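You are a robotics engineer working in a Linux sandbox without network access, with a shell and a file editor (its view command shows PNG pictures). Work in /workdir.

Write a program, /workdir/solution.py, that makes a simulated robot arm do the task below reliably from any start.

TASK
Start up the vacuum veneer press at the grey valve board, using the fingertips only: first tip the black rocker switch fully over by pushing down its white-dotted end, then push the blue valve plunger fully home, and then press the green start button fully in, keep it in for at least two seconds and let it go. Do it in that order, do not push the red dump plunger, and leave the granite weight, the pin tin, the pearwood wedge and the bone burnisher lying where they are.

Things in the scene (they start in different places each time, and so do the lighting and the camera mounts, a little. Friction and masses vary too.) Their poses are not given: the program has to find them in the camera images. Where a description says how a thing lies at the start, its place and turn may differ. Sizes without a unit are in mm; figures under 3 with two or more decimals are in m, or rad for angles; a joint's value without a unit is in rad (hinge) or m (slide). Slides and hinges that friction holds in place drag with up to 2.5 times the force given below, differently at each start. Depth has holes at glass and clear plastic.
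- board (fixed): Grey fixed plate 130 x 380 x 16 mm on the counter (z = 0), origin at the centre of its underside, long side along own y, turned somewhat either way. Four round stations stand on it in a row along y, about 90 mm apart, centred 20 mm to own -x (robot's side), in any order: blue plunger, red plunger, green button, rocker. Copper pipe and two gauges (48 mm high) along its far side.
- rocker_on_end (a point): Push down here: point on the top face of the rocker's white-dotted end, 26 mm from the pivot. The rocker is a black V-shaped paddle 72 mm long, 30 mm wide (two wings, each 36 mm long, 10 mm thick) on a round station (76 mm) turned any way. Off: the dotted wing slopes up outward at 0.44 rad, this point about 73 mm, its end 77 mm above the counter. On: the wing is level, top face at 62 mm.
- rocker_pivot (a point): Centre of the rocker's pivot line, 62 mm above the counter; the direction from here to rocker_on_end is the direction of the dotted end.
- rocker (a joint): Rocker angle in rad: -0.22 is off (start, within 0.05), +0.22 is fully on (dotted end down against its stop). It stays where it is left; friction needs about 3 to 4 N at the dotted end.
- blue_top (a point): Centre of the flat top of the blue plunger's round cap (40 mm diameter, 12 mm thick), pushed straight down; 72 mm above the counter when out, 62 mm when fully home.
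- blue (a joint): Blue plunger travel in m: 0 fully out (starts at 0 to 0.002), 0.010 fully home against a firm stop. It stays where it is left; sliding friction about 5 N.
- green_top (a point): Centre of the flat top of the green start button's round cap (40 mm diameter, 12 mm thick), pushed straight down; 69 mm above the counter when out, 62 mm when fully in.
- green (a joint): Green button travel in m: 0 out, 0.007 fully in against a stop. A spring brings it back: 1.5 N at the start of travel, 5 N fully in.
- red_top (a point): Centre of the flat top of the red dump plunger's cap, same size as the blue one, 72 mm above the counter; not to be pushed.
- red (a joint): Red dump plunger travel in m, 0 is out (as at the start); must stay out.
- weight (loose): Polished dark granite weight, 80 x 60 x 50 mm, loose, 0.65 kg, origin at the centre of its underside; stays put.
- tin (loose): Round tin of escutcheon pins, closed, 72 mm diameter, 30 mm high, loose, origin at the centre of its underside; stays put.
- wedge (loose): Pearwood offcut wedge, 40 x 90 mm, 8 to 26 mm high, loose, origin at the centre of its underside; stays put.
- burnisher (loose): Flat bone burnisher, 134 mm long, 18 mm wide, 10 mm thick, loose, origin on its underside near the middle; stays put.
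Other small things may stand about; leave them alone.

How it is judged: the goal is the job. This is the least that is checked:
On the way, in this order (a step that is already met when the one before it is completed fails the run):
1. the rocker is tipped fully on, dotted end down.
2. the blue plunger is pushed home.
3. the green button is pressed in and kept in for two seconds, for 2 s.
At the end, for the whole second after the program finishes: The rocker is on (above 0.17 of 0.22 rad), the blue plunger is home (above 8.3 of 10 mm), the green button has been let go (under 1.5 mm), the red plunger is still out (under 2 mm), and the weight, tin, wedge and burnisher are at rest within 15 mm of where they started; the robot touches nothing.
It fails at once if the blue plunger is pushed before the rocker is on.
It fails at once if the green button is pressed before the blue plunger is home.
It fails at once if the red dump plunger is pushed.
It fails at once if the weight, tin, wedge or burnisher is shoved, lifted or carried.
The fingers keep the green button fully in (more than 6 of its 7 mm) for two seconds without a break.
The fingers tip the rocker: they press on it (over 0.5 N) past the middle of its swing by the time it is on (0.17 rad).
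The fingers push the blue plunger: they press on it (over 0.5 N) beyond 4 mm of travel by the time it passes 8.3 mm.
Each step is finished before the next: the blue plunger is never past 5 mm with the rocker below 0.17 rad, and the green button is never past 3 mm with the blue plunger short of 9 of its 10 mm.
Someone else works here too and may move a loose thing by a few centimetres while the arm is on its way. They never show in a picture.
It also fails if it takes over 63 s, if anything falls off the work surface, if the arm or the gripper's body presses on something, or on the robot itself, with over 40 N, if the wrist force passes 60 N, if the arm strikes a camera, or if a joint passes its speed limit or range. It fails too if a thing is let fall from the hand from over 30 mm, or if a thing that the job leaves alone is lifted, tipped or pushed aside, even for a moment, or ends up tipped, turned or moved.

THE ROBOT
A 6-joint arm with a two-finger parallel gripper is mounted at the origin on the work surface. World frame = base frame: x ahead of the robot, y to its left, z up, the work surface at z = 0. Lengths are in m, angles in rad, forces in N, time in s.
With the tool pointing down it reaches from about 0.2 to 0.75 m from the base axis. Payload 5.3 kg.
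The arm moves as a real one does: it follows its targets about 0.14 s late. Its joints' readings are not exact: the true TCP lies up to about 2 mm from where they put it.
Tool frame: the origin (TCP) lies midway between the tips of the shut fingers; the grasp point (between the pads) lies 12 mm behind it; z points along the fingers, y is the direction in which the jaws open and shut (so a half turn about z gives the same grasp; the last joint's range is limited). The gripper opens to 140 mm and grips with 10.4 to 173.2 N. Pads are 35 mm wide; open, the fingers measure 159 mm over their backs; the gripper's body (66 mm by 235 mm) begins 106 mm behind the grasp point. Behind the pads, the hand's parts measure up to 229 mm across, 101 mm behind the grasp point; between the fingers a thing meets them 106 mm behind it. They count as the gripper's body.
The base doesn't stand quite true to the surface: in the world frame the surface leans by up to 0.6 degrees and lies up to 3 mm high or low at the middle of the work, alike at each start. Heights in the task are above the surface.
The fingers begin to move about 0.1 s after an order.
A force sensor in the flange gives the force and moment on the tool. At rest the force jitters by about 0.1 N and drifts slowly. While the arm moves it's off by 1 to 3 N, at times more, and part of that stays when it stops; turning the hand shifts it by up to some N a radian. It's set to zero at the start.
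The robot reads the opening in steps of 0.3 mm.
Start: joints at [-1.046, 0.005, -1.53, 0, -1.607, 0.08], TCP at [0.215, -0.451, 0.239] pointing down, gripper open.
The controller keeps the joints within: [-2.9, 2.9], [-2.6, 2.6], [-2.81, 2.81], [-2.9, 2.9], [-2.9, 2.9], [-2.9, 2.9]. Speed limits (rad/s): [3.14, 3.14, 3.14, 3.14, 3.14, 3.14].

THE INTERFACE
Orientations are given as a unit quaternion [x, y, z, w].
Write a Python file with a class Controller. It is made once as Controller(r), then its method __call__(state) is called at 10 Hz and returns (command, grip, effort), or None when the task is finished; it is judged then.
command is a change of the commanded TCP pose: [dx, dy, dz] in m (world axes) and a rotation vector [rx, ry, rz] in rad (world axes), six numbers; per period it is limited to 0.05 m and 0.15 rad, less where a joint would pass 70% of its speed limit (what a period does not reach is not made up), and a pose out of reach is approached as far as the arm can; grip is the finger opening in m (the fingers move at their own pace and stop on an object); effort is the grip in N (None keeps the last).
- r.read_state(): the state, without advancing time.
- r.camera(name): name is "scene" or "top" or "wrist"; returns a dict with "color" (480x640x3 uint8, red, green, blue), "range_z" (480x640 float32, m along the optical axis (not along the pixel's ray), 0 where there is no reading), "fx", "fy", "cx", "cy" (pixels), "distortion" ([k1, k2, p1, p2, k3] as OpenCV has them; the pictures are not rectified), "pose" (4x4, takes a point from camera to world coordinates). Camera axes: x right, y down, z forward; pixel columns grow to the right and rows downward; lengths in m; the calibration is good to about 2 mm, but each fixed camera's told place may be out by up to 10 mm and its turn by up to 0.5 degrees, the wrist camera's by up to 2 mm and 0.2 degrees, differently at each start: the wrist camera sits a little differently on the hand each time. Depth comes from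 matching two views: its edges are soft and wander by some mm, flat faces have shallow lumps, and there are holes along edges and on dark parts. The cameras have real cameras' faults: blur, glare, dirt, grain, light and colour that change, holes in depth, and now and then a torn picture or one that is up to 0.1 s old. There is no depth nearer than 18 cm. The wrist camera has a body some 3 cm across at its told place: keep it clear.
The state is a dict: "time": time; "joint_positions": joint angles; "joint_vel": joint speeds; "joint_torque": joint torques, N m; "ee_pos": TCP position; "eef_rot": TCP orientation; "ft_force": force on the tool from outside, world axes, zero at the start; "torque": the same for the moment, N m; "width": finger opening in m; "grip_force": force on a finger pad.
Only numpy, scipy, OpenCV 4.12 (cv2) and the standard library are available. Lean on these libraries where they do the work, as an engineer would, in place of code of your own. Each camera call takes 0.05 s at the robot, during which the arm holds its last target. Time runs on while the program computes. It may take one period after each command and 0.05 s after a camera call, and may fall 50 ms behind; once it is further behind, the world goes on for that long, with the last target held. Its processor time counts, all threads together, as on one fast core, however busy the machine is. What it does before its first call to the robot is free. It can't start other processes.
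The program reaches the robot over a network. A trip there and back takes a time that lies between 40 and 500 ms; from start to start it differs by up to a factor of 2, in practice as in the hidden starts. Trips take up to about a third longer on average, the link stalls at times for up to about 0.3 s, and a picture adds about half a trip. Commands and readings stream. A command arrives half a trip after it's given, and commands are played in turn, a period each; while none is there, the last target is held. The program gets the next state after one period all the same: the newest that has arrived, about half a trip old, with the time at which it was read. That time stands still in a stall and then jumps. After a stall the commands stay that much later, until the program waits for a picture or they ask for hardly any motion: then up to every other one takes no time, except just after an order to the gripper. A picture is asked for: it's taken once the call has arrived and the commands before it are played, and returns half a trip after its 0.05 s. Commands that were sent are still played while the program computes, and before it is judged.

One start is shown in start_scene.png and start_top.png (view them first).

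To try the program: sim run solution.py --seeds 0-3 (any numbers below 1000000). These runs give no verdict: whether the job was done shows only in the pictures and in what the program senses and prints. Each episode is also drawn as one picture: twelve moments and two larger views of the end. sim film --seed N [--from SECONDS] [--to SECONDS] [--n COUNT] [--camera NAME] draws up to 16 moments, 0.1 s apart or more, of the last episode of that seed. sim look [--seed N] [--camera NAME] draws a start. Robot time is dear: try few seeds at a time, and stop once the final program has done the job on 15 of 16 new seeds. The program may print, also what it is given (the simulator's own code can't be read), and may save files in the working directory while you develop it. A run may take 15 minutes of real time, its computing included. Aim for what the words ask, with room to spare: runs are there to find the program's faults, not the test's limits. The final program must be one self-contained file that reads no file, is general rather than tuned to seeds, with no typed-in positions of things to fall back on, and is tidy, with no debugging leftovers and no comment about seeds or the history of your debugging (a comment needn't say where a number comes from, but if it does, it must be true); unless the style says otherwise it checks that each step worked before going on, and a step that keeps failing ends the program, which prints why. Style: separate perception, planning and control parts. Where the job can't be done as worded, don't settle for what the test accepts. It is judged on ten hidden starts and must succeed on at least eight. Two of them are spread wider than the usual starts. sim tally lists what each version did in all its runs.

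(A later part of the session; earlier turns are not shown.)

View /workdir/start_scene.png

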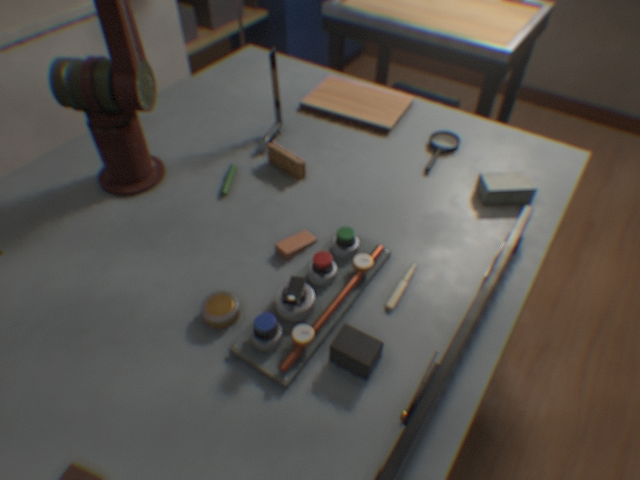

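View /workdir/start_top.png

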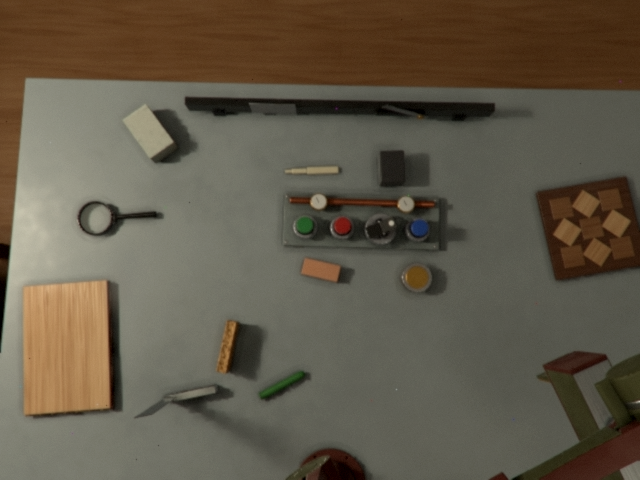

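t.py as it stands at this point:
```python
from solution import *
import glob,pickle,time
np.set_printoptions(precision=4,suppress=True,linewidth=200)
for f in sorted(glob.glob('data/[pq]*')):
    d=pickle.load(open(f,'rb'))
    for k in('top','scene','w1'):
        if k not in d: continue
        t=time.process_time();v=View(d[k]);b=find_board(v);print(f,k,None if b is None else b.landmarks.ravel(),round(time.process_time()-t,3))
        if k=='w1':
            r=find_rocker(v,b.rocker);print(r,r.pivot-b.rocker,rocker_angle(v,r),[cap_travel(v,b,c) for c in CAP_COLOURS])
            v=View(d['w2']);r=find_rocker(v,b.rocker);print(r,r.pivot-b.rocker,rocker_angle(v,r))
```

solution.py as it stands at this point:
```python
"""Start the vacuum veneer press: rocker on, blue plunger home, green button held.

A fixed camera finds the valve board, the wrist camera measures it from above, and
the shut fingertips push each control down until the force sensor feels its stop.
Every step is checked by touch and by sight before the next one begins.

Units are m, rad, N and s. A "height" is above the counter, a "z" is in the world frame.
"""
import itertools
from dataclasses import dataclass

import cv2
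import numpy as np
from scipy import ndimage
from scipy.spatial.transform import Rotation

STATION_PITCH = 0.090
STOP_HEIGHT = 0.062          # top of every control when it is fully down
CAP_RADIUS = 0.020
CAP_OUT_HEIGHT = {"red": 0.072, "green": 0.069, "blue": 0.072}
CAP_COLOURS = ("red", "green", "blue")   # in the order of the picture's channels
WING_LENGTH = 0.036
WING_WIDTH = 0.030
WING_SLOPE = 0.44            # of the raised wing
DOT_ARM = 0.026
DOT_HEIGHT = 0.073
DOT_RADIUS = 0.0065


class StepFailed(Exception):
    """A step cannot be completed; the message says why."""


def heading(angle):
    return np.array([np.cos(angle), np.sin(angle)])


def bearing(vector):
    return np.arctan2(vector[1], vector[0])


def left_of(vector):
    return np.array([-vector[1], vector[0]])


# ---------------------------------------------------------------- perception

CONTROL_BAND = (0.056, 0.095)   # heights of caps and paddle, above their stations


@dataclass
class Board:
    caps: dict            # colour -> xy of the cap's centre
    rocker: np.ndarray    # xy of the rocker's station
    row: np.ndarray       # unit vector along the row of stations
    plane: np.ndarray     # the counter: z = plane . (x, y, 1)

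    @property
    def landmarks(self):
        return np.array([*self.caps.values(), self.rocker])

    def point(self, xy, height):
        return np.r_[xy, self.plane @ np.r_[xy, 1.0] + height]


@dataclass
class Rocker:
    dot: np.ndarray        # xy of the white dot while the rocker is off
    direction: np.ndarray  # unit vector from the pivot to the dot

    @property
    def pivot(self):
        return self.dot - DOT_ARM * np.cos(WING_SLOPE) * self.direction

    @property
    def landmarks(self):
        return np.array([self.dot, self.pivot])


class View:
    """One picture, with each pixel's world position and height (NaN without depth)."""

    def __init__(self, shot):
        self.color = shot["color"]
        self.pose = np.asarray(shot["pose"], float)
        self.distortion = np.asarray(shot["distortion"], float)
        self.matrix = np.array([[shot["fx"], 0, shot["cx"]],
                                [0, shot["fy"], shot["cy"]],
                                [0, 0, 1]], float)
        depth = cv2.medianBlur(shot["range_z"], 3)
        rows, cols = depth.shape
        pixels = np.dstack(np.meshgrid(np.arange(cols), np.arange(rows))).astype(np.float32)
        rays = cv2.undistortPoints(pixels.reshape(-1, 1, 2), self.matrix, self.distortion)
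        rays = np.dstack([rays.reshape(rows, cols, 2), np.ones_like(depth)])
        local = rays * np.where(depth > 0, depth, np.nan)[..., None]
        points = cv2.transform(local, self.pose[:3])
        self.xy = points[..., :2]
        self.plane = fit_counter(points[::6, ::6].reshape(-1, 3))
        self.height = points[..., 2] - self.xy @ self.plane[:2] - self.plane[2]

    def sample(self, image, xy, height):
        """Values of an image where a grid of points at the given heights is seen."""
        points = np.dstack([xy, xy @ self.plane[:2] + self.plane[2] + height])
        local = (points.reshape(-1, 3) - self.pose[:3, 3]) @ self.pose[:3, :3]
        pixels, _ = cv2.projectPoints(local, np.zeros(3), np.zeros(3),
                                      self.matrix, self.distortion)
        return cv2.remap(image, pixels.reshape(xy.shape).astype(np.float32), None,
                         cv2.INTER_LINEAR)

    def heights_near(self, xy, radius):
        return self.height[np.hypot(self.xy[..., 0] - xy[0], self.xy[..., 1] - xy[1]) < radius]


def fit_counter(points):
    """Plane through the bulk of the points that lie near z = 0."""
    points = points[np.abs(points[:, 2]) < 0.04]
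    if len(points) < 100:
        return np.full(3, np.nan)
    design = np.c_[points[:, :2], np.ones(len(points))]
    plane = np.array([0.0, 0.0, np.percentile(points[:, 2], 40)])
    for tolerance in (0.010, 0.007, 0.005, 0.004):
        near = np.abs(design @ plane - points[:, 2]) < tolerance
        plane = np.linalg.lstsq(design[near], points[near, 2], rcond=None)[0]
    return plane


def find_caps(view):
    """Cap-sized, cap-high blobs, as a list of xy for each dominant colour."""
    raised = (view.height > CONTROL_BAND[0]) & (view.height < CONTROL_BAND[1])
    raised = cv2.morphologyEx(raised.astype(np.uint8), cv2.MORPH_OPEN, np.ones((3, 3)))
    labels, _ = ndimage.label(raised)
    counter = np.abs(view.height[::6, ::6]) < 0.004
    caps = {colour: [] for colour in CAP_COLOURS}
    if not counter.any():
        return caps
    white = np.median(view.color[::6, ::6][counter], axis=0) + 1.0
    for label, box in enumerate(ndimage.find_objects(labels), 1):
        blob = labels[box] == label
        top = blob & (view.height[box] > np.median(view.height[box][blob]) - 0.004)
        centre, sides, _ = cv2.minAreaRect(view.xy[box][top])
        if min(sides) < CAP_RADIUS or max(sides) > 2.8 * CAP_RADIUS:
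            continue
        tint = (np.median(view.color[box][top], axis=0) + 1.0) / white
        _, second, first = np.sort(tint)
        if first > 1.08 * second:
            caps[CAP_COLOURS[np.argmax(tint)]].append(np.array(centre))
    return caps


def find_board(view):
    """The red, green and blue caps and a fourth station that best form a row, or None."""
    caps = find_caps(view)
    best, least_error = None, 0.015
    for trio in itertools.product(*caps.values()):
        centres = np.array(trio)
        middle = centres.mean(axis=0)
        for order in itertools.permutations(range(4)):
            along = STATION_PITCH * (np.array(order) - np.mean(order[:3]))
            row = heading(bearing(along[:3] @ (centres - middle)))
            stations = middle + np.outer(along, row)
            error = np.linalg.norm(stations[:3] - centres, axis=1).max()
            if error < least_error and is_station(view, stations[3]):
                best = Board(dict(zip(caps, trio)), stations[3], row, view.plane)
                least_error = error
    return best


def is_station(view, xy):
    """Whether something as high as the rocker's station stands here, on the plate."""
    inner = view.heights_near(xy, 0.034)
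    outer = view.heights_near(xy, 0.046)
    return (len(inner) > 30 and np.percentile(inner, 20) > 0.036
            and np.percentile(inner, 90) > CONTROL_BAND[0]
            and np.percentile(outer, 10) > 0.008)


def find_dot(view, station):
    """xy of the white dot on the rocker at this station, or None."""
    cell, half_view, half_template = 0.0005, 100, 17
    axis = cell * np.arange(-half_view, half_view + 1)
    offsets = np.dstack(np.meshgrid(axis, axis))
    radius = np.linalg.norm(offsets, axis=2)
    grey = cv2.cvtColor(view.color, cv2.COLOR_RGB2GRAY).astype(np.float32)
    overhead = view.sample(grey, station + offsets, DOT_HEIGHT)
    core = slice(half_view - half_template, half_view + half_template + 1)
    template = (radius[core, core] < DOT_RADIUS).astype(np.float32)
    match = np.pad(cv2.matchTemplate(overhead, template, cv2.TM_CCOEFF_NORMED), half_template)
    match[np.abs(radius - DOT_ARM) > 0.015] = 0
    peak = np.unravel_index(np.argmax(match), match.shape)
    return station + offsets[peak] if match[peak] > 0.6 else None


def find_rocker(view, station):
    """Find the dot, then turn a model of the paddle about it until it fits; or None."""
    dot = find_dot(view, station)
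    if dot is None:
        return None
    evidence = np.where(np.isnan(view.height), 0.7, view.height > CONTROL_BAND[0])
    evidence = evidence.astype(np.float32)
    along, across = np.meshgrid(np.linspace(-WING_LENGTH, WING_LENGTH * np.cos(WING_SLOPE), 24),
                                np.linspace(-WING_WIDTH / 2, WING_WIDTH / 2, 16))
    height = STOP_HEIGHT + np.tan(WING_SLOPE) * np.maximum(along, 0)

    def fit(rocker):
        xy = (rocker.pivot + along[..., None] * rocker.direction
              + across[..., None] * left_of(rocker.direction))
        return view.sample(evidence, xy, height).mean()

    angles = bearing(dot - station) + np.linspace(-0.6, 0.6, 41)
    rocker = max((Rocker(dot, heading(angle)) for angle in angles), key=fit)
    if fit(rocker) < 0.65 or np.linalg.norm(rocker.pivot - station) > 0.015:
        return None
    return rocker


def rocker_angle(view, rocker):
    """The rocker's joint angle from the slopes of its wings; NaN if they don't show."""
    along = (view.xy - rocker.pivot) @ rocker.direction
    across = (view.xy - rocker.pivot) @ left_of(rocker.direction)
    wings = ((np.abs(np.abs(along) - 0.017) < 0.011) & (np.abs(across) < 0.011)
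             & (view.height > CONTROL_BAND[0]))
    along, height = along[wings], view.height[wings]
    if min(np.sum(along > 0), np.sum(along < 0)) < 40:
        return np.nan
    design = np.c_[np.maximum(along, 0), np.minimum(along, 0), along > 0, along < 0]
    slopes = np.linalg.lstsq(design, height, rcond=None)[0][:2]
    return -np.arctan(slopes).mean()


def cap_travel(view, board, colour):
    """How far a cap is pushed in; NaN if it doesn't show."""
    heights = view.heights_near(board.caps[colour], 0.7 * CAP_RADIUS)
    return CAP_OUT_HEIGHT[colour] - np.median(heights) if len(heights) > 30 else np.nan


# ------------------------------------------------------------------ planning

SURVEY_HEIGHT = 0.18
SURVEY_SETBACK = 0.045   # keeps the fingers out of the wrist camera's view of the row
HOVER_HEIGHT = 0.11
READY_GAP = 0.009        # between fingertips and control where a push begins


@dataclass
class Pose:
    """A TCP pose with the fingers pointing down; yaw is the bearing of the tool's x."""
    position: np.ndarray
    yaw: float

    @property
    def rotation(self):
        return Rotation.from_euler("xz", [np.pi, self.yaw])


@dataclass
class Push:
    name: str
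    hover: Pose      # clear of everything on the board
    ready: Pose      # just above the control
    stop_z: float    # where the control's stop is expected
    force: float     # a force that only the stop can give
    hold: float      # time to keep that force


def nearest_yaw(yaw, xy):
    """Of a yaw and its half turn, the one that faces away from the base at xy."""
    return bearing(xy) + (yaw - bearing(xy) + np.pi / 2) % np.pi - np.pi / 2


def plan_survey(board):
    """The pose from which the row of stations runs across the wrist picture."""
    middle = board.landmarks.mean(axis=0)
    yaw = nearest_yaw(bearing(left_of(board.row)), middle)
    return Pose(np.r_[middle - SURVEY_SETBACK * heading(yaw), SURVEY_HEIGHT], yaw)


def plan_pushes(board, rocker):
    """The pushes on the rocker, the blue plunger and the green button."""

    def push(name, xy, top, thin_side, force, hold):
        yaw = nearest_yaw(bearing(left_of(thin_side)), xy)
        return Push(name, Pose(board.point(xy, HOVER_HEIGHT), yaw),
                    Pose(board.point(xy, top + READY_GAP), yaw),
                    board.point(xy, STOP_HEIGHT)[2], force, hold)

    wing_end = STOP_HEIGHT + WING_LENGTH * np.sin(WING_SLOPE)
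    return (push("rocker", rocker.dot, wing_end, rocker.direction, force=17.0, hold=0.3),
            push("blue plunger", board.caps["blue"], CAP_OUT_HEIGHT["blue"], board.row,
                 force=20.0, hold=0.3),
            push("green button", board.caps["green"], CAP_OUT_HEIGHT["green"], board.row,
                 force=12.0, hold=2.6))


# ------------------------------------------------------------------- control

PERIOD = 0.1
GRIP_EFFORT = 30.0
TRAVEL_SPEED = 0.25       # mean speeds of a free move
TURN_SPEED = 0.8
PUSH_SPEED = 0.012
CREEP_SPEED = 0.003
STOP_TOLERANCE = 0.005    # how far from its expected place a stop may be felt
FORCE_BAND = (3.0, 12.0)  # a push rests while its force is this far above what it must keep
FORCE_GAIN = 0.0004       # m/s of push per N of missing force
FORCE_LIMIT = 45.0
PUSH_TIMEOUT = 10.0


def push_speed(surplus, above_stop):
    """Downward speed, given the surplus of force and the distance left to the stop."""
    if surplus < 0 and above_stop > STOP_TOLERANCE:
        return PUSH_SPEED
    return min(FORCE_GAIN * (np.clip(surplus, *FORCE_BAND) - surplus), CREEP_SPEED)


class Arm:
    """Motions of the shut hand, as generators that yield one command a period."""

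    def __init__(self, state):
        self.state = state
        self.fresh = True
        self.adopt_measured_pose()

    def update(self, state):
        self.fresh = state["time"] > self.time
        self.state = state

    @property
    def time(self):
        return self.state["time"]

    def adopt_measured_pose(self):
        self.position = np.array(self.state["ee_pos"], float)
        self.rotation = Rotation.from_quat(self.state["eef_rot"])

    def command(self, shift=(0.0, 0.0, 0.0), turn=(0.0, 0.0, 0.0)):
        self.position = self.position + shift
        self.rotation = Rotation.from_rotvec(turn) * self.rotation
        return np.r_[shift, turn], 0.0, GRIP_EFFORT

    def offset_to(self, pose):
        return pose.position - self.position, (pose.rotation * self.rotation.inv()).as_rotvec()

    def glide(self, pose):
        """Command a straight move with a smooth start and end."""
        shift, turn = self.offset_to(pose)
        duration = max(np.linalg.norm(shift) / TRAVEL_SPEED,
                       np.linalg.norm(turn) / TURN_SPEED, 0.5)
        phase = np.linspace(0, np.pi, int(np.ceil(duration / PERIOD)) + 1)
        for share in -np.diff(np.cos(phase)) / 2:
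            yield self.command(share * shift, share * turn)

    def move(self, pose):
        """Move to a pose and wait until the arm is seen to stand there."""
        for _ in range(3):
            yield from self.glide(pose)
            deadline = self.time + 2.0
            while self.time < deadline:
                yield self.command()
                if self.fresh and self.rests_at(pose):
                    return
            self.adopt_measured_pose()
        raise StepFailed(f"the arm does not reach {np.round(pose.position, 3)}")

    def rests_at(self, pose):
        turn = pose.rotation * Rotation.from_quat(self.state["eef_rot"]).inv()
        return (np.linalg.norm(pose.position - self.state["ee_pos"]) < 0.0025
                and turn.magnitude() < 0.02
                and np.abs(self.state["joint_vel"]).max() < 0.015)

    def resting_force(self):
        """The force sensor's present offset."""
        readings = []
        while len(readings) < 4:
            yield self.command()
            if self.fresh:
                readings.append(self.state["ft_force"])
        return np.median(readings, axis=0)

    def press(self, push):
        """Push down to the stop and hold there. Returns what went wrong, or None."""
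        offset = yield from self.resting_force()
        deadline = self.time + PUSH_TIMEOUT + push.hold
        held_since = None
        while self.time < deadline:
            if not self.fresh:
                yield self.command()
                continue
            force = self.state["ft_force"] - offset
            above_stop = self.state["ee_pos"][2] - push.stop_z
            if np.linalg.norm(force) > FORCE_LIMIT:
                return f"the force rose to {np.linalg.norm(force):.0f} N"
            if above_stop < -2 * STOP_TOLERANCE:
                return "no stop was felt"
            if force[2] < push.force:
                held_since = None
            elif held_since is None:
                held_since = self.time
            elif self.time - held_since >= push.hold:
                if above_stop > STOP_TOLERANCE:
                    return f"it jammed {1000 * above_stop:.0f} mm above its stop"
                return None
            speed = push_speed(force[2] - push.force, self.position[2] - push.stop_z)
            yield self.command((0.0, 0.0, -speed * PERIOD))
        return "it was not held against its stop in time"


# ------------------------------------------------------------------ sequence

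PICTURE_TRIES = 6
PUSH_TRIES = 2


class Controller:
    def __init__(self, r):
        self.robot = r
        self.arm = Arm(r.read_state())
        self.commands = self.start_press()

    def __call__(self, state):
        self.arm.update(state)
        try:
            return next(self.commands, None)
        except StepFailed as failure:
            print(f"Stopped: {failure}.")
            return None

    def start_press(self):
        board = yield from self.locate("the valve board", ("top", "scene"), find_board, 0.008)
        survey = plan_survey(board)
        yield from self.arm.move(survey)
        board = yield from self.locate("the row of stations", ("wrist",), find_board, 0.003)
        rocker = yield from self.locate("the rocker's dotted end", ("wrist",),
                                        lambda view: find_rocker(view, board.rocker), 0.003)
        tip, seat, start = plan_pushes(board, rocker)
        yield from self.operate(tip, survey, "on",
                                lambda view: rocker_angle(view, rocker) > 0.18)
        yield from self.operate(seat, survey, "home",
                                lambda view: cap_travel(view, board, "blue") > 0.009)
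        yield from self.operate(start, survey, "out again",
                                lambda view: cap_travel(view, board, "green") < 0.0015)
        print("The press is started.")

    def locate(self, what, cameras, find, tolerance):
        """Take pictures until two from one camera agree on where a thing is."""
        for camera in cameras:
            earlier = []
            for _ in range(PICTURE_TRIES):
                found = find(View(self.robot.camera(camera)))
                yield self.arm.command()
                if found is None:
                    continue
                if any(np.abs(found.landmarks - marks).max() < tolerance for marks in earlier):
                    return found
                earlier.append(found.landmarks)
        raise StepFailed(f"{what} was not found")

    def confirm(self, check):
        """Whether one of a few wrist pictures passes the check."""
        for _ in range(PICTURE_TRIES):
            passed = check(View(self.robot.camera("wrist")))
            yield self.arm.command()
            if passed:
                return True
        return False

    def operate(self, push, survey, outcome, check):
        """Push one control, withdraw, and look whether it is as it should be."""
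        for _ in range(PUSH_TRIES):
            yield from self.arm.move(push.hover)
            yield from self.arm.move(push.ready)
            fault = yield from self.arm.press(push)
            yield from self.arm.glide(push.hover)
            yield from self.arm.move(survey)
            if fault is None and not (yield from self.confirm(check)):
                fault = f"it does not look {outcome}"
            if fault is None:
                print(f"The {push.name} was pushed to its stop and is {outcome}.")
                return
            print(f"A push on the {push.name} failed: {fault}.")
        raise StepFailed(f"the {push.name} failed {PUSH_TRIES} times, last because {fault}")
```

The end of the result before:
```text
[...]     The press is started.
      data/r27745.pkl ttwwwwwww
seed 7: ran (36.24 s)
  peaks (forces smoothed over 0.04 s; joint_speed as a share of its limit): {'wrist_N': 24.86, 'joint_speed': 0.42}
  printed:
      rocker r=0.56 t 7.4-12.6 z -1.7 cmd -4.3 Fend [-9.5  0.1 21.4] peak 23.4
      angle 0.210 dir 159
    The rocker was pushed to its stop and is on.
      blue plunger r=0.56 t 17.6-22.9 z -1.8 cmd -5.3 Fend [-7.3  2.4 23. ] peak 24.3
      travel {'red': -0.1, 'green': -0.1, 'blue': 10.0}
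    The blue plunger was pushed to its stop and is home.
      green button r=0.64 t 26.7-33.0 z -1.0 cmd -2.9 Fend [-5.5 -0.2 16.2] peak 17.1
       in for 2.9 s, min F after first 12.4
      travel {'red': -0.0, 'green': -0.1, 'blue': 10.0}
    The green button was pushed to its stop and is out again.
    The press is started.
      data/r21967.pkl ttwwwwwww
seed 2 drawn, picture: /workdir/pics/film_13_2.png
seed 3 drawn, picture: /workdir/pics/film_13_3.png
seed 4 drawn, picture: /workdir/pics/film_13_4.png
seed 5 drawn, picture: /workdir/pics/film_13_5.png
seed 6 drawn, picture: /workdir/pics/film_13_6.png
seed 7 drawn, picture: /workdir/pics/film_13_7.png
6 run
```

```bash
cd /workdir; cat > t.py <<'E'
import glob,pickle,numpy as np,cv2
s=open('solution.py').read()
s=s.replace("    return station + offsets[peak] if","    M['dot']=match[peak]; m2=match.copy(); m2[np.linalg.norm(offsets-offsets[peak],axis=2)<.01]=0; M['dot2']=m2.max()\n    return station + offsets[peak] if")
s=s.replace("    if fit(rocker) < 0.65","    M['fit']=fit(rocker);M['piv']=1000*np.linalg.norm(rocker.pivot - station)\n    if fit(rocker) < 0.65")
s=s.replace("                least_error = error\n","                least_error = error;M['err']=error*1000;i=view.heights_near(stations[3],.034);M['st']=1000*np.r_[np.percentile(i,[20,90]),np.percentile(view.heights_near(stations[3],.046),10)]\n")
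s=s.replace("            caps[CAP_COLOURS[","            M.setdefault('tint',[]).append(first/second);M.setdefault('sz',[]).extend(np.array(sides)*1000)\n            caps[CAP_COLOURS[")
M={};exec(s)
np.set_printoptions(precision=2,suppress=True,linewidth=200)
tiles=[];rng=np.random.default_rng(0)
for f in sorted(glob.glob('data/r*')):
    sh=pickle.load(open(f,'rb'))['shots']
    w=[c for n,c in sh if n=='wrist']
    for n,c in(sh[0],('wrist',w[0])):
        M.clear();v=View(c);b=find_board(v)
        if n=='wrist':
            r=find_rocker(v,b.rocker);M['ang']=rocker_angle(v,r)
            ax=np.arange(-120,120)*.0005;g=b.rocker+np.dstack(np.meshgrid(ax,ax))
            im=v.sample(v.color,g,.066)[...,::-1].copy();h=v.sample(np.nan_to_num(v.height).astype('f4'),g,.066)
            h=cv2.applyColorMap(np.clip(h/.085*255,0,255).astype('u1'),cv2.COLORMAP_TURBO)
            for p in r.landmarks: cv2.circle(im,tuple(((p-b.rocker)/.0005+120).astype(int).tolist()),2,(0,0,255),-1)
            tiles.append(np.vstack([im,h]))
        M['sz']=[min(M['sz']),max(M['sz'])]
        print(f[5:],n,' '.join(f"{k}={np.round(np.array(x,float),2)}" for k,x in M.items()))
        res=''
        for kind in('dark','bright','cast','holes','holes','holes'):
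            c2=dict(c);col=c['color'].astype(float)
            if kind=='dark':col=col*.3+rng.normal(0,4,col.shape)
            if kind=='bright':col=col*1.7+30
            if kind=='cast':col=col*[1.25,1,.7]
            c2['color']=np.clip(col,0,255).astype('u1')
            if kind=='holes':
                z=cv2.GaussianBlur(rng.normal(size=(480,640)),(0,0),4 if n=='wrist' else 2);c2['range_z']=np.where((z>0)&(col.max(2)<.7*np.median(col)),0,c['range_z']).astype('f4')
            v2=View(c2);b2=find_board(v2);ok=b2 is not None and np.abs(b2.landmarks-b.landmarks).max()<.005
            if ok and n=='wrist':
                r2=find_rocker(v2,b2.rocker);ok=r2 is not None and np.abs(r2.landmarks-r.landmarks).max()<.004
            res+=' '+kind+('+' if ok else ' FAIL')
        print('      ',res)
cv2.imwrite('m.png',np.hstack(tiles[:8]))
E
python3 t.py
```

View /workdir/m.png

```text
r12586.pkl top tint=[1.9  1.91 3.89] sz=[30.77 35.49] err=1.42 st=[49.16 69.64 17.74]
        dark+ bright+ cast+ holes+ holes+ holes+
r12586.pkl wrist tint=[1.6  2.67 1.55] sz=[37.64 40.72] err=1.21 st=[46.29 71.51 16.21] dot=0.91 dot2=0.6 fit=0.97 piv=2.4 ang=-0.21
        dark+ bright+ cast+ holes+ holes+ holes+
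r21967.pkl top tint=[1.87 3.87 2.06] sz=[28.86 35.57] err=2.23 st=[47.54 67.57 19.69]
        dark+ bright+ cast+ holes+ holes+ holes+
r21967.pkl wrist tint=[1.52 1.66 2.68] sz=[38.   38.98] err=1.32 st=[46.13 71.62 16.43] dot=0.95 dot2=0.61 fit=0.97 piv=1.22 ang=-0.18
        dark+ bright+ cast+ holes+ holes+ holes+
r23730.pkl top tint=[1.96 3.97 2.27] sz=[30.03 35.28] err=1.86 st=[49.03 71.76 19.78]
        dark+ bright+ cast+ holes+ holes+ holes+
r23730.pkl wrist tint=[1.63 2.23 1.45] sz=[36.85 39.37] err=0.75 st=[46.24 71.4  16.43] dot=0.93 dot2=0.57 fit=0.94 piv=1.65 ang=-0.18
        dark+ bright+ cast+ holes+ holes+ holes+
r27745.pkl top tint=[3.79 1.87 2.02] sz=[31.03 33.51] err=3.26 st=[47.96 69.26 20.56]
        dark+ bright+ cast+ holes+ holes+ holes+
r27745.pkl wrist tint=[2.25 1.47 1.56] sz=[37.63 39.41] err=2.45 st=[46.2  71.84 16.35] dot=0.92 dot2=0.54 fit=0.96 piv=1.84 ang=-0.18
        dark+ bright+ cast+ holes+ holes+ holes+
r50151.pkl top tint=[3.53 1.97 1.94] sz=[29.83 32.97] err=3.03 st=[45.6  69.75 14.16]
        dark+ bright+ cast+ holes+ holes+ holes+
r50151.pkl wrist tint=[1.95 1.56 1.46] sz=[37.9  40.08] err=2.3 st=[46.47 71.6  16.36] dot=0.93 dot2=0.59 fit=0.97 piv=2.87 ang=-0.18
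        dark+ bright FAIL cast+ holes+ holes+ holes+
r73190.pkl top tint=[1.94 3.17 1.73] sz=[30.78 33.27] err=2.54 st=[46.76 68.86 17.36]
        dark+ bright+ cast+ holes+ holes+ holes+
r73190.pkl wrist tint=[1.66 2.83 1.68] sz=[38.65 39.73] err=2.08 st=[46.22 71.36 16.33] dot=0.94 dot2=0.56 fit=0.96 piv=1.74 ang=-0.2
        dark+ bright+ cast+ holes+ holes+ holes+
r75149.pkl top tint=[3.69 1.9  1.96] sz=[28.95 35.51] err=2.34 st=[47.46 67.34 17.  ]
        dark+ bright+ cast+ holes+ holes+ holes+
r75149.pkl wrist tint=[1.63 2.75 1.61] sz=[38.54 39.78] err=0.52 st=[46.12 71.54 16.3 ] dot=0.95 dot2=0.55 fit=0.96 piv=2.51 ang=-0.23
        dark+ bright+ cast+ holes+ holes+ holes+
```

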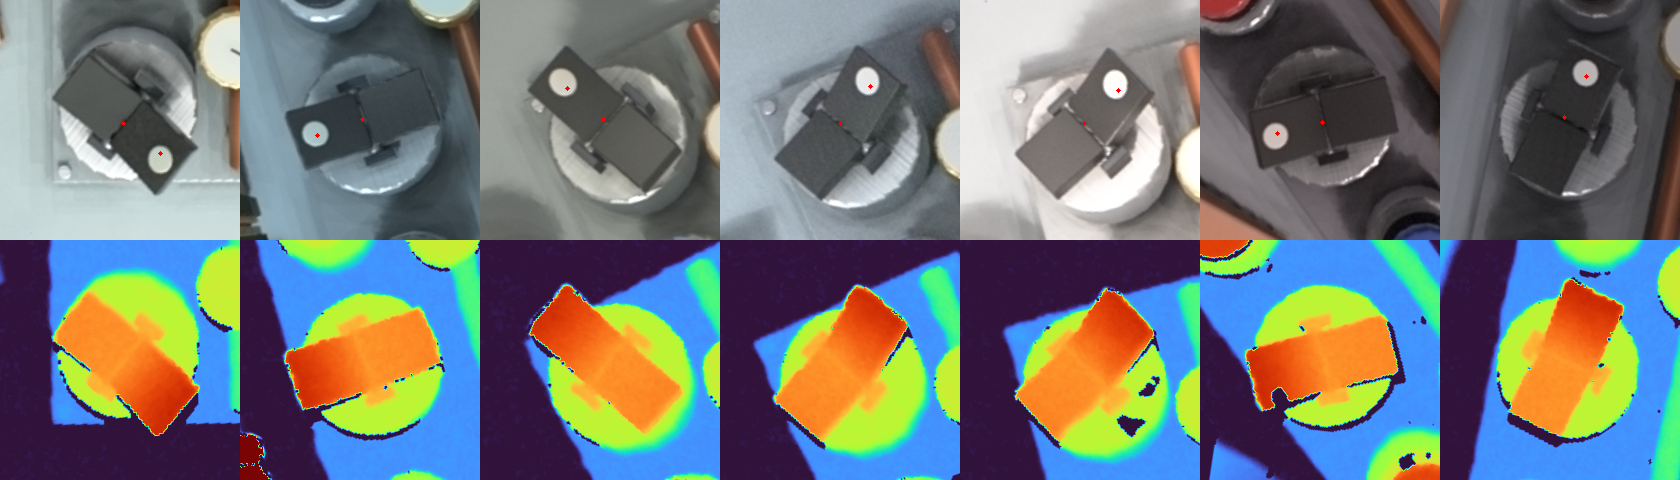

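```bash
cd /workdir; python3 - <<'E'
s=open('solution.py').read()
def rep(a,b):
    global s
    assert s.count(a)==1,a
    s=s.replace(a,b)
rep("match[peak] > 0.6 ","match[peak] > 0.7 ")
rep("STOP_TOLERANCE = 0.005","STOP_TOLERANCE = 0.006")
rep(s[s.index("        tip, seat, start ="):s.index("    def locate")],'''        tip, seat, start = plan_pushes(board, rocker)
        rocker_on = Check("rocker on", partial(rocker_angle, rocker=rocker), "rad", low=0.17)
        travel = {colour: partial(cap_travel, board=board, colour=colour)
                  for colour in CAP_COLOURS}
        blue_home = Check("blue plunger home", travel["blue"], "m", low=0.009)
        green_out = Check("green button let go", travel["green"], "m", high=0.0015)
        red_out = Check("red plunger still out", travel["red"], "m", high=0.002)

        yield from self.operate(tip, survey, rocker_on)
        yield from self.operate(seat, survey, blue_home)
        yield from self.operate(start, survey, green_out)
        fault = yield from self.inspect(red_out)
        if fault:
            raise StepFailed(fault)
        print("The press is started.")

''')
rep(s[s.index("    def confirm"):],'''    def inspect(self, check):
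        """Make a check in up to a few wrist pictures. Returns what is wrong, or None."""
        for _ in range(PICTURE_TRIES):
            value = check.measure(View(self.robot.camera("wrist")))
            yield self.arm.command()
            reading = f"{check.claim} ({value:.4f} {check.unit})"
            if check.low < value < check.high:
                print(f"Seen: {reading}.")
                return None
        return f"the camera does not confirm: {reading}"

    def operate(self, push, survey, check):
        """Push one control, withdraw, and look whether it is as it should be."""
        for _ in range(PUSH_TRIES):
            yield from self.arm.move(push.hover)
            yield from self.arm.move(push.ready)
            fault = yield from self.arm.press(push)
            yield from self.arm.glide(push.hover)
            yield from self.arm.move(survey)
            if fault is None:
                print(f"Felt: {push.name} at its stop, over {push.force:.0f} N for {push.hold} s.")
                fault = yield from self.inspect(check)
            if fault is None:
                return
            print(f"A push on the {push.name} failed: {fault}.")
        raise StepFailed(f"the {push.name} failed {PUSH_TRIES} times, last because {fault}")
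''')
rep('''PUSH_TRIES = 2

''','''PUSH_TRIES = 2


@dataclass
class Check:
    """A claim that holds when a value measured in a view lies between two bounds."""
    claim: str
    measure: Callable[[View], float]
    unit: str
    low: float = -np.inf
    high: float = np.inf

''')
rep("from dataclasses import dataclass\n","from collections.abc import Callable\nfrom dataclasses import dataclass\nfrom functools import partial\n")
open('solution.py','w').write(s)
E
python3 -c "import solution" && sim run solution.py --seeds 100-103
```

```text
seed 100: ran (37.11 s)
  peaks (forces smoothed over 0.04 s; joint_speed as a share of its limit): {'wrist_N': 26.46, 'joint_speed': 0.37}
  printed:
    Felt: rocker at its stop, over 17 N for 0.3 s.
    Seen: rocker on (0.2045 rad).
    Felt: blue plunger at its stop, over 20 N for 0.3 s.
    Seen: blue plunger home (0.0101 m).
    Felt: green button at its stop, over 12 N for 2.6 s.
    Seen: green button let go (0.0000 m).
    Seen: red plunger still out (0.0001 m).
    The press is started.
seed 101: ran (34.11 s)
  peaks (forces smoothed over 0.04 s; joint_speed as a share of its limit): {'wrist_N': 27.79, 'joint_speed': 0.28}
  printed:
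    Felt: rocker at its stop, over 17 N for 0.3 s.
    Seen: rocker on (0.2108 rad).
    Felt: blue plunger at its stop, over 20 N for 0.3 s.
    Seen: blue plunger home (0.0100 m).
    Felt: green button at its stop, over 12 N for 2.6 s.
    Seen: green button let go (-0.0001 m).
    Seen: red plunger still out (0.0000 m).
    The press is started.
seed 102: ran (32.21 s)
  peaks (forces smoothed over 0.04 s; joint_speed as a share of its limit): {'wrist_N': 25.52, 'joint_speed': 0.31}
  printed:
    Felt: rocker at its stop, over 17 N for 0.3 s.
    Seen: rocker on (0.2086 rad).
    Felt: blue plunger at its stop, over 20 N for 0.3 s.
    Seen: blue plunger home (0.0101 m).
    Felt: green button at its stop, over 12 N for 2.6 s.
    Seen: green button let go (0.0001 m).
    Seen: red plunger still out (0.0002 m).
    The press is started.
seed 103: ran (35.46 s)
  peaks (forces smoothed over 0.04 s; joint_speed as a share of its limit): {'wrist_N': 26.3, 'joint_speed': 0.27}
  printed:
    Felt: rocker at its stop, over 17 N for 0.3 s.
    Seen: rocker on (0.1997 rad).
    Felt: blue plunger at its stop, over 20 N for 0.3 s.
    Seen: blue plunger home (0.0104 m).
    Felt: green button at its stop, over 12 N for 2.6 s.
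    Seen: green button let go (0.0002 m).
    Seen: red plunger still out (0.0003 m).
    The press is started.
seed 100 drawn, picture: /workdir/pics/film_17_100.png
seed 101 drawn, picture: /workdir/pics/film_17_101.png
seed 102 drawn, picture: /workdir/pics/film_17_102.png
seed 103 drawn, picture: /workdir/pics/film_17_103.png
4 run
```

```bash
cd /workdir; sim run solution.py --seeds 104-109 | grep -v -e drawn
```

View /workdir/pics/film_17_100.png

```text
seed 104: ran (36.18 s)
  peaks (forces smoothed over 0.04 s; joint_speed as a share of its limit): {'wrist_N': 27.93, 'joint_speed': 0.4}
  printed:
    Felt: rocker at its stop, over 17 N for 0.3 s.
    Seen: rocker on (0.2143 rad).
    Felt: blue plunger at its stop, over 20 N for 0.3 s.
    Seen: blue plunger home (0.0102 m).
    Felt: green button at its stop, over 12 N for 2.6 s.
    Seen: green button let go (-0.0001 m).
    Seen: red plunger still out (0.0001 m).
    The press is started.
seed 105: ran (30.92 s)
  peaks (forces smoothed over 0.04 s; joint_speed as a share of its limit): {'wrist_N': 25.7, 'joint_speed': 0.33}
  printed:
    Felt: rocker at its stop, over 17 N for 0.3 s.
    Seen: rocker on (0.2197 rad).
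    Felt: blue plunger at its stop, over 20 N for 0.3 s.
    Seen: blue plunger home (0.0097 m).
    Felt: green button at its stop, over 12 N for 2.6 s.
    Seen: green button let go (-0.0003 m).
    Seen: red plunger still out (-0.0005 m).
    The press is started.
seed 106: ran (35.58 s)
  peaks (forces smoothed over 0.04 s; joint_speed as a share of its limit): {'wrist_N': 28.46, 'joint_speed': 0.49}
  printed:
    Felt: rocker at its stop, over 17 N for 0.3 s.
    Seen: rocker on (0.2145 rad).
    Felt: blue plunger at its stop, over 20 N for 0.3 s.
    Seen: blue plunger home (0.0102 m).
    Felt: green button at its stop, over 12 N for 2.6 s.
    Seen: green button let go (0.0002 m).
    Seen: red plunger still out (0.0002 m).
    The press is started.
seed 107: ran (33.65 s)
  peaks (forces smoothed over 0.04 s; joint_speed as a share of its limit): {'wrist_N': 26.26, 'joint_speed': 0.4}
  printed:
    Felt: rocker at its stop, over 17 N for 0.3 s.
    Seen: rocker on (0.1891 rad).
    Felt: blue plunger at its stop, over 20 N for 0.3 s.
    Seen: blue plunger home (0.0099 m).
    Felt: green button at its stop, over 12 N for 2.6 s.
    Seen: green button let go (-0.0003 m).
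    Seen: red plunger still out (-0.0001 m).
    The press is started.
seed 108: ran (31.74 s)
  peaks (forces smoothed over 0.04 s; joint_speed as a share of its limit): {'wrist_N': 24.79, 'joint_speed': 0.44}
  printed:
    Felt: rocker at its stop, over 17 N for 0.3 s.
    Seen: rocker on (0.2143 rad).
    Felt: blue plunger at its stop, over 20 N for 0.3 s.
    Seen: blue plunger home (0.0099 m).
    Felt: green button at its stop, over 12 N for 2.6 s.
    Seen: green button let go (-0.0002 m).
    Seen: red plunger still out (-0.0000 m).
    The press is started.
seed 109: ran (35.48 s)
  peaks (forces smoothed over 0.04 s; joint_speed as a share of its limit): {'wrist_N': 24.85, 'joint_speed': 0.27}
  printed:
    Felt: rocker at its stop, over 17 N for 0.3 s.
    Seen: rocker on (0.2130 rad).
    Felt: blue plunger at its stop, over 20 N for 0.3 s.
    Seen: blue plunger home (0.0102 m).
    Felt: green button at its stop, over 12 N for 2.6 s.
    Seen: green button let go (0.0002 m).
    Seen: red plunger still out (0.0000 m).
    The press is started.
6 run
```

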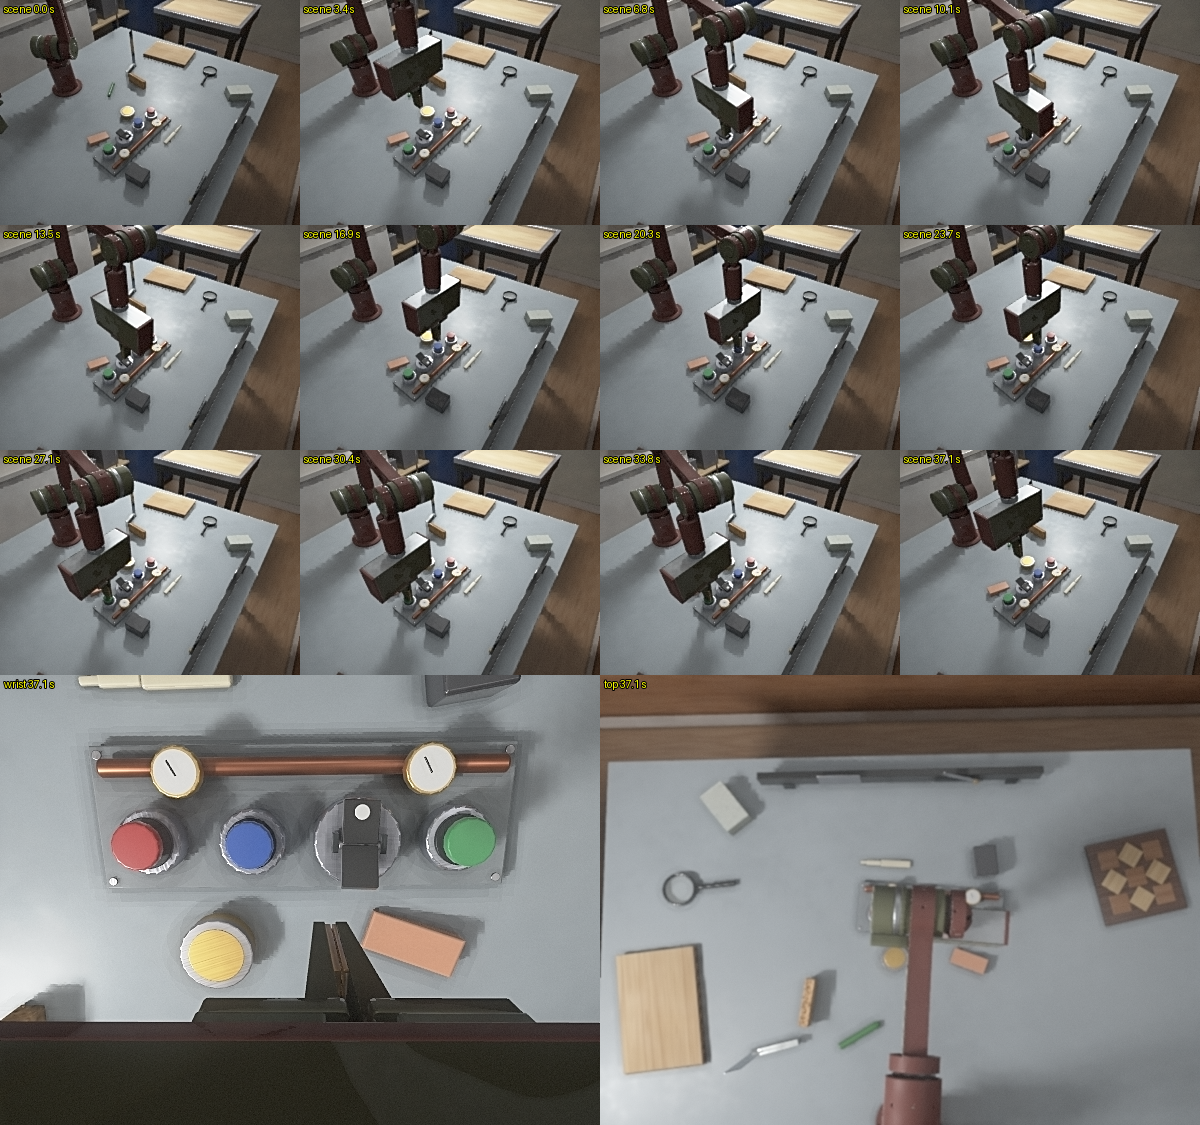

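```bash
cd /workdir; sim run solution.py --seeds 110-115 | grep -v -e drawn; sim tally; python3 -c "
import cv2,glob,numpy as np
T=[]
for s in range(100,116):
    a=cv2.imread(glob.glob(f'pics/film_*_{s}.png')[0])
    t=np.hstack([a[:225,:300],a[450:675,900:],cv2.resize(a[675:1012,:600],(400,225))]);cv2.putText(t,str(s),(5,215),0,.7,(0,255,255),2);T.append(t)
cv2.imwrite('m.png',np.hstack([np.vstack(T[:8]),np.vstack(T[8:])]))"
```

View /workdir/m.png

```text
seed 110: ran (36.05 s)
  peaks (forces smoothed over 0.04 s; joint_speed as a share of its limit): {'wrist_N': 25.95, 'joint_speed': 0.41}
  printed:
    Felt: rocker at its stop, over 17 N for 0.3 s.
    Seen: rocker on (0.2106 rad).
    Felt: blue plunger at its stop, over 20 N for 0.3 s.
    Seen: blue plunger home (0.0099 m).
    Felt: green button at its stop, over 12 N for 2.6 s.
    Seen: green button let go (-0.0001 m).
    Seen: red plunger still out (-0.0001 m).
    The press is started.
seed 111: ran (36.33 s)
  peaks (forces smoothed over 0.04 s; joint_speed as a share of its limit): {'wrist_N': 25.69, 'joint_speed': 0.41}
  printed:
    Felt: rocker at its stop, over 17 N for 0.3 s.
    Seen: rocker on (0.2178 rad).
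    Felt: blue plunger at its stop, over 20 N for 0.3 s.
    Seen: blue plunger home (0.0103 m).
    Felt: green button at its stop, over 12 N for 2.6 s.
    Seen: green button let go (0.0002 m).
    Seen: red plunger still out (0.0003 m).
    The press is started.
seed 112: ran (33.71 s)
  peaks (forces smoothed over 0.04 s; joint_speed as a share of its limit): {'wrist_N': 26.99, 'joint_speed': 0.3}
  printed:
    Felt: rocker at its stop, over 17 N for 0.3 s.
    Seen: rocker on (0.1978 rad).
    Felt: blue plunger at its stop, over 20 N for 0.3 s.
    Seen: blue plunger home (0.0099 m).
    Felt: green button at its stop, over 12 N for 2.6 s.
    Seen: green button let go (-0.0002 m).
    Seen: red plunger still out (-0.0001 m).
    The press is started.
seed 113: ran (35.52 s)
  peaks (forces smoothed over 0.04 s; joint_speed as a share of its limit): {'wrist_N': 24.94, 'joint_speed': 0.34}
  printed:
    Felt: rocker at its stop, over 17 N for 0.3 s.
    Seen: rocker on (0.2119 rad).
    Felt: blue plunger at its stop, over 20 N for 0.3 s.
    Seen: blue plunger home (0.0101 m).
    Felt: green button at its stop, over 12 N for 2.6 s.
    Seen: green button let go (0.0001 m).
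    Seen: red plunger still out (0.0002 m).
    The press is started.
seed 114: ran (32.76 s)
  peaks (forces smoothed over 0.04 s; joint_speed as a share of its limit): {'wrist_N': 25.52, 'joint_speed': 0.34}
  printed:
    Felt: rocker at its stop, over 17 N for 0.3 s.
    Seen: rocker on (0.2198 rad).
    Felt: blue plunger at its stop, over 20 N for 0.3 s.
    Seen: blue plunger home (0.0099 m).
    Felt: green button at its stop, over 12 N for 2.6 s.
    Seen: green button let go (-0.0001 m).
    Seen: red plunger still out (0.0001 m).
    The press is started.
seed 115: ran (32.54 s)
  peaks (forces smoothed over 0.04 s; joint_speed as a share of its limit): {'wrist_N': 26.32, 'joint_speed': 0.33}
  printed:
    Felt: rocker at its stop, over 17 N for 0.3 s.
    Seen: rocker on (0.2139 rad).
    Felt: blue plunger at its stop, over 20 N for 0.3 s.
    Seen: blue plunger home (0.0101 m).
    Felt: green button at its stop, over 12 N for 2.6 s.
    Seen: green button let go (0.0000 m).
    Seen: red plunger still out (0.0002 m).
    The press is started.
6 run
version 1, probe.py: 2 runs, on seeds 0-1; peak wrist force 2 N, highest fall 0 mm, largest shift of a thing to be left alone 0 mm
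version 2, probe.py: 4 runs, on seeds 0-3; peak wrist force 4 N, highest fall 0 mm, largest shift of a thing to be left alone 0 mm
version 3, dev.py: 1 runs, on seeds 0; peak wrist force 24 N, highest fall 0 mm, largest shift of a thing to be left alone 0 mm
version 4, dev.py: 6 runs, on seeds 2-7; peak wrist force 30 N, highest fall 0 mm, largest shift of a thing to be left alone 0 mm
version 5, solution.py as it stands: 16 runs, on seeds 100-115; peak wrist force 28 N, highest fall 0 mm, largest shift of a thing to be left alone 0 mm
```

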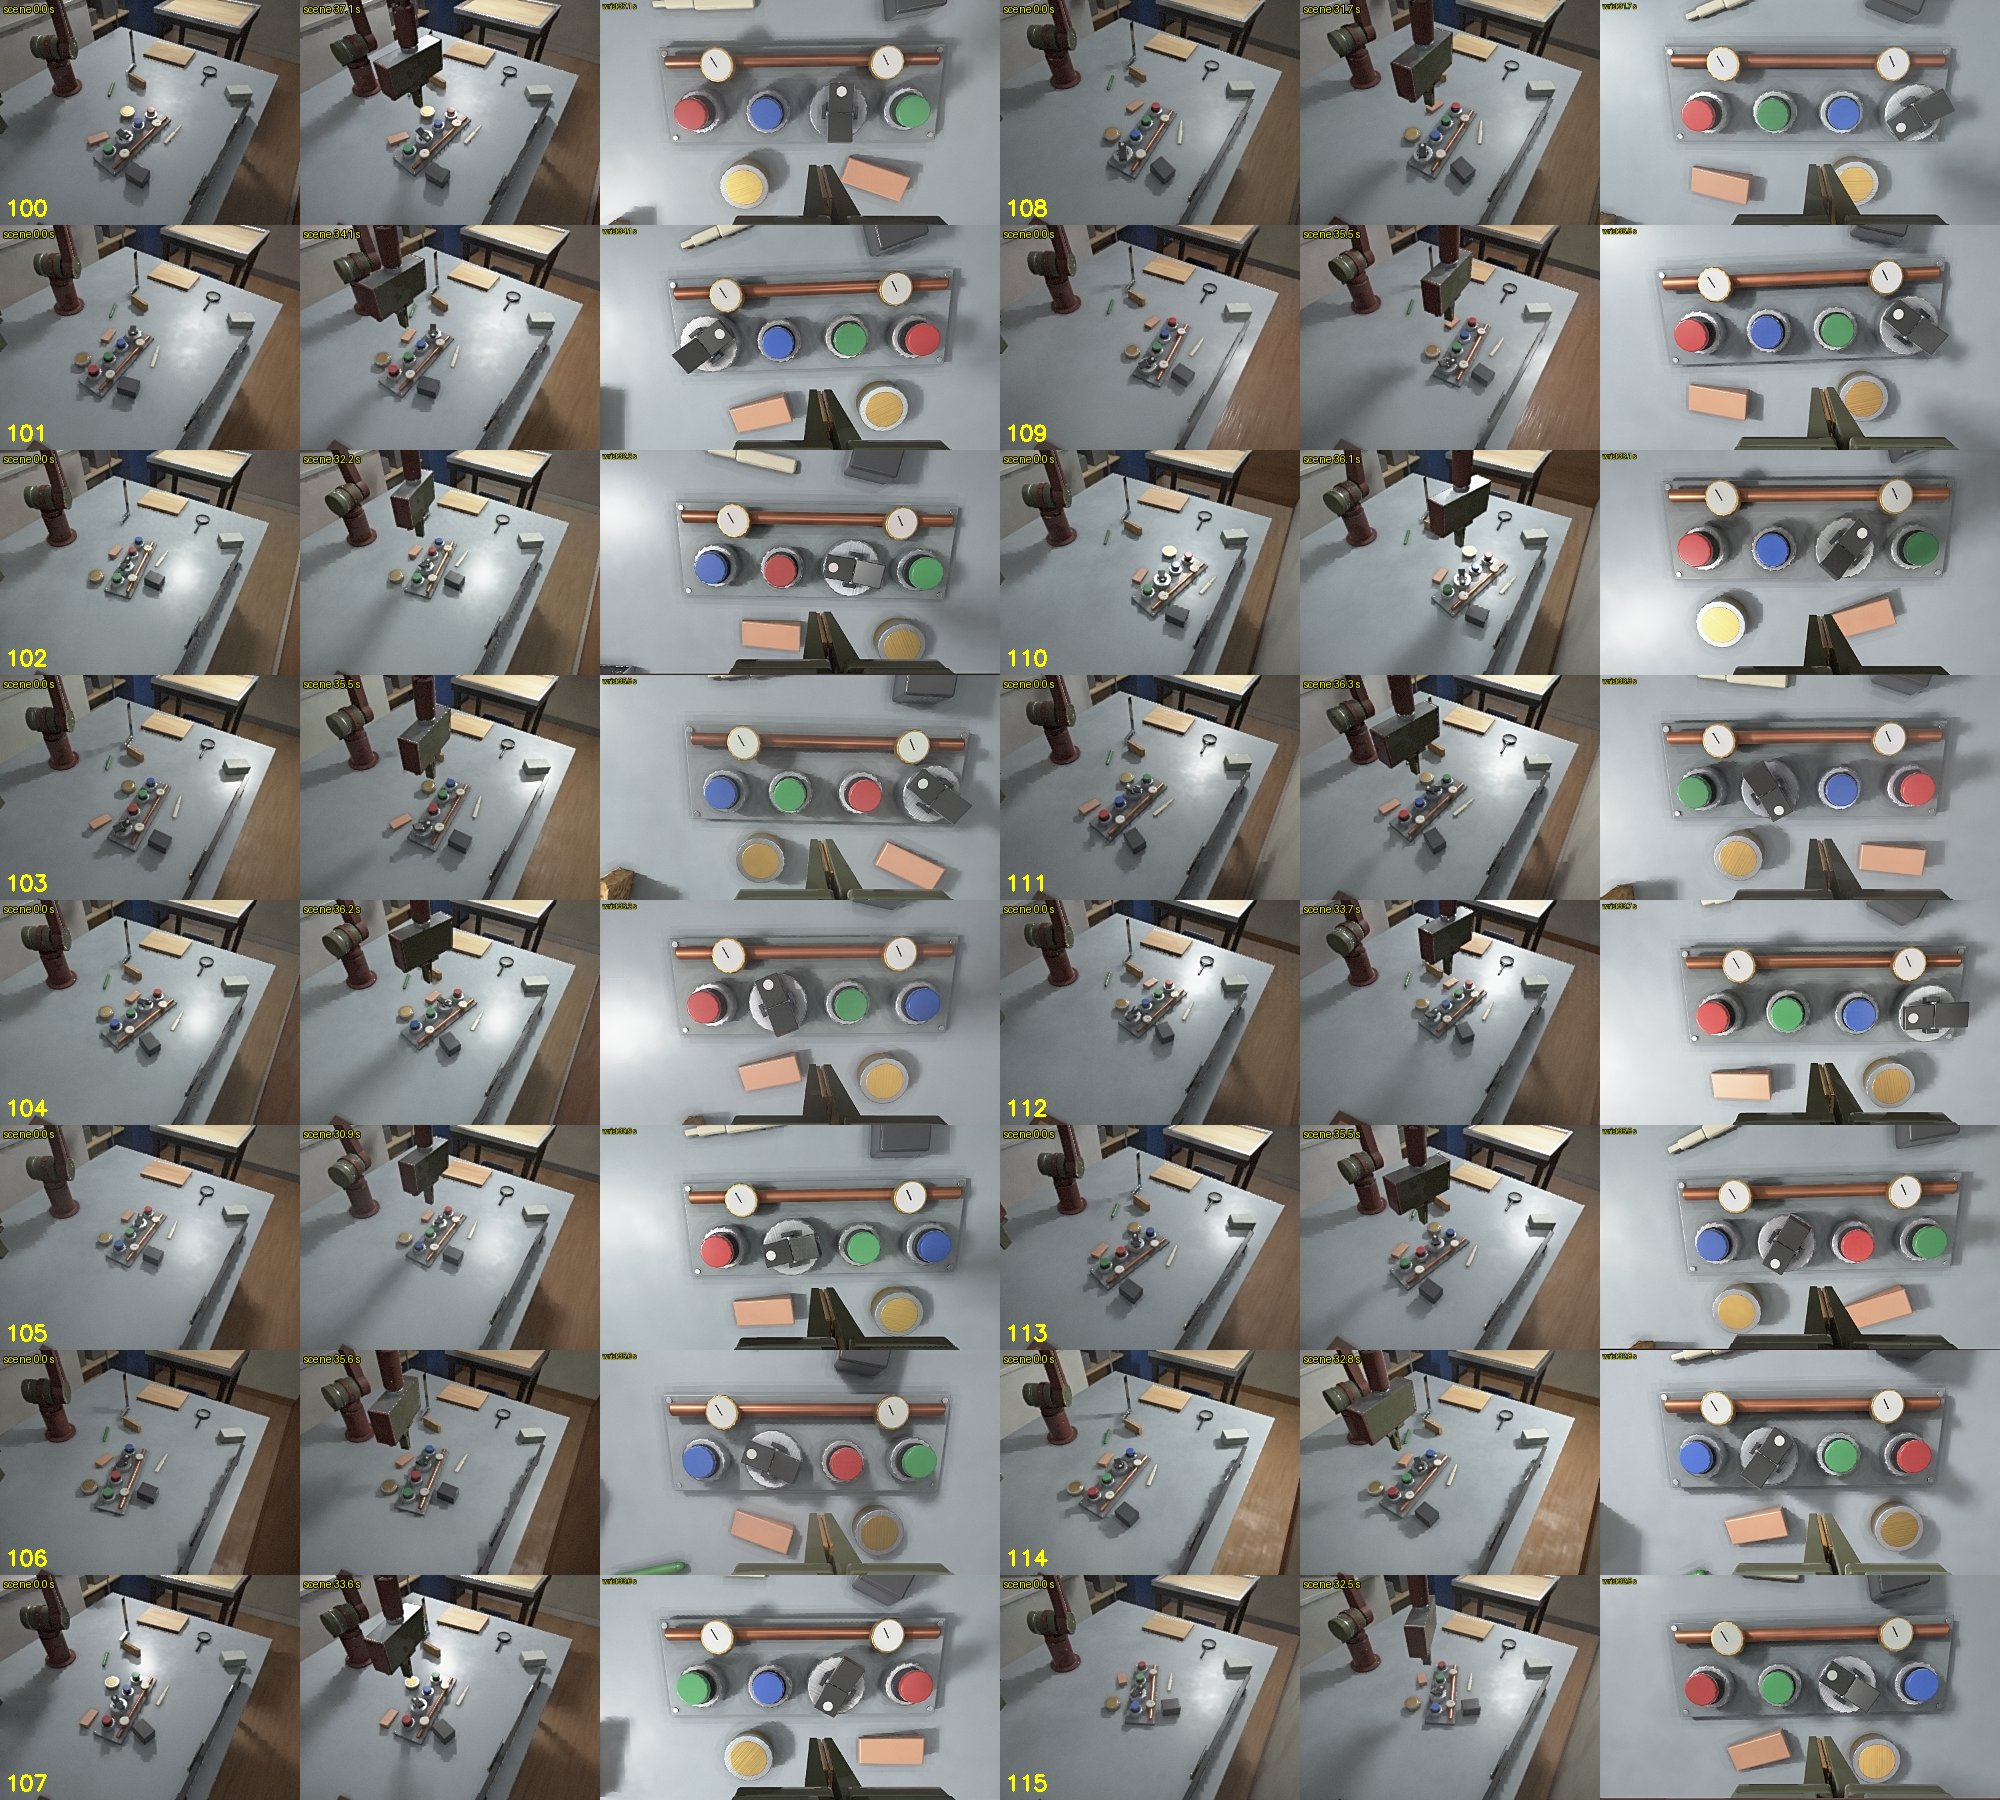

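```bash
cd /workdir; rm -rf data dev.py devtail.py probe.py per0.py t.py tr.py v.py m.png __pycache__; ls; grep -n -i -E "seed|open\(|pickle|debug" solution.py; sim tally | tail -1
```

```text
pics
solution.py
start_scene.png
start_top.png
version 5, solution.py as it stands: 16 runs, on seeds 100-115; peak wrist force 28 N, highest fall 0 mm, largest shift of a thing to be left alone 0 mm
```

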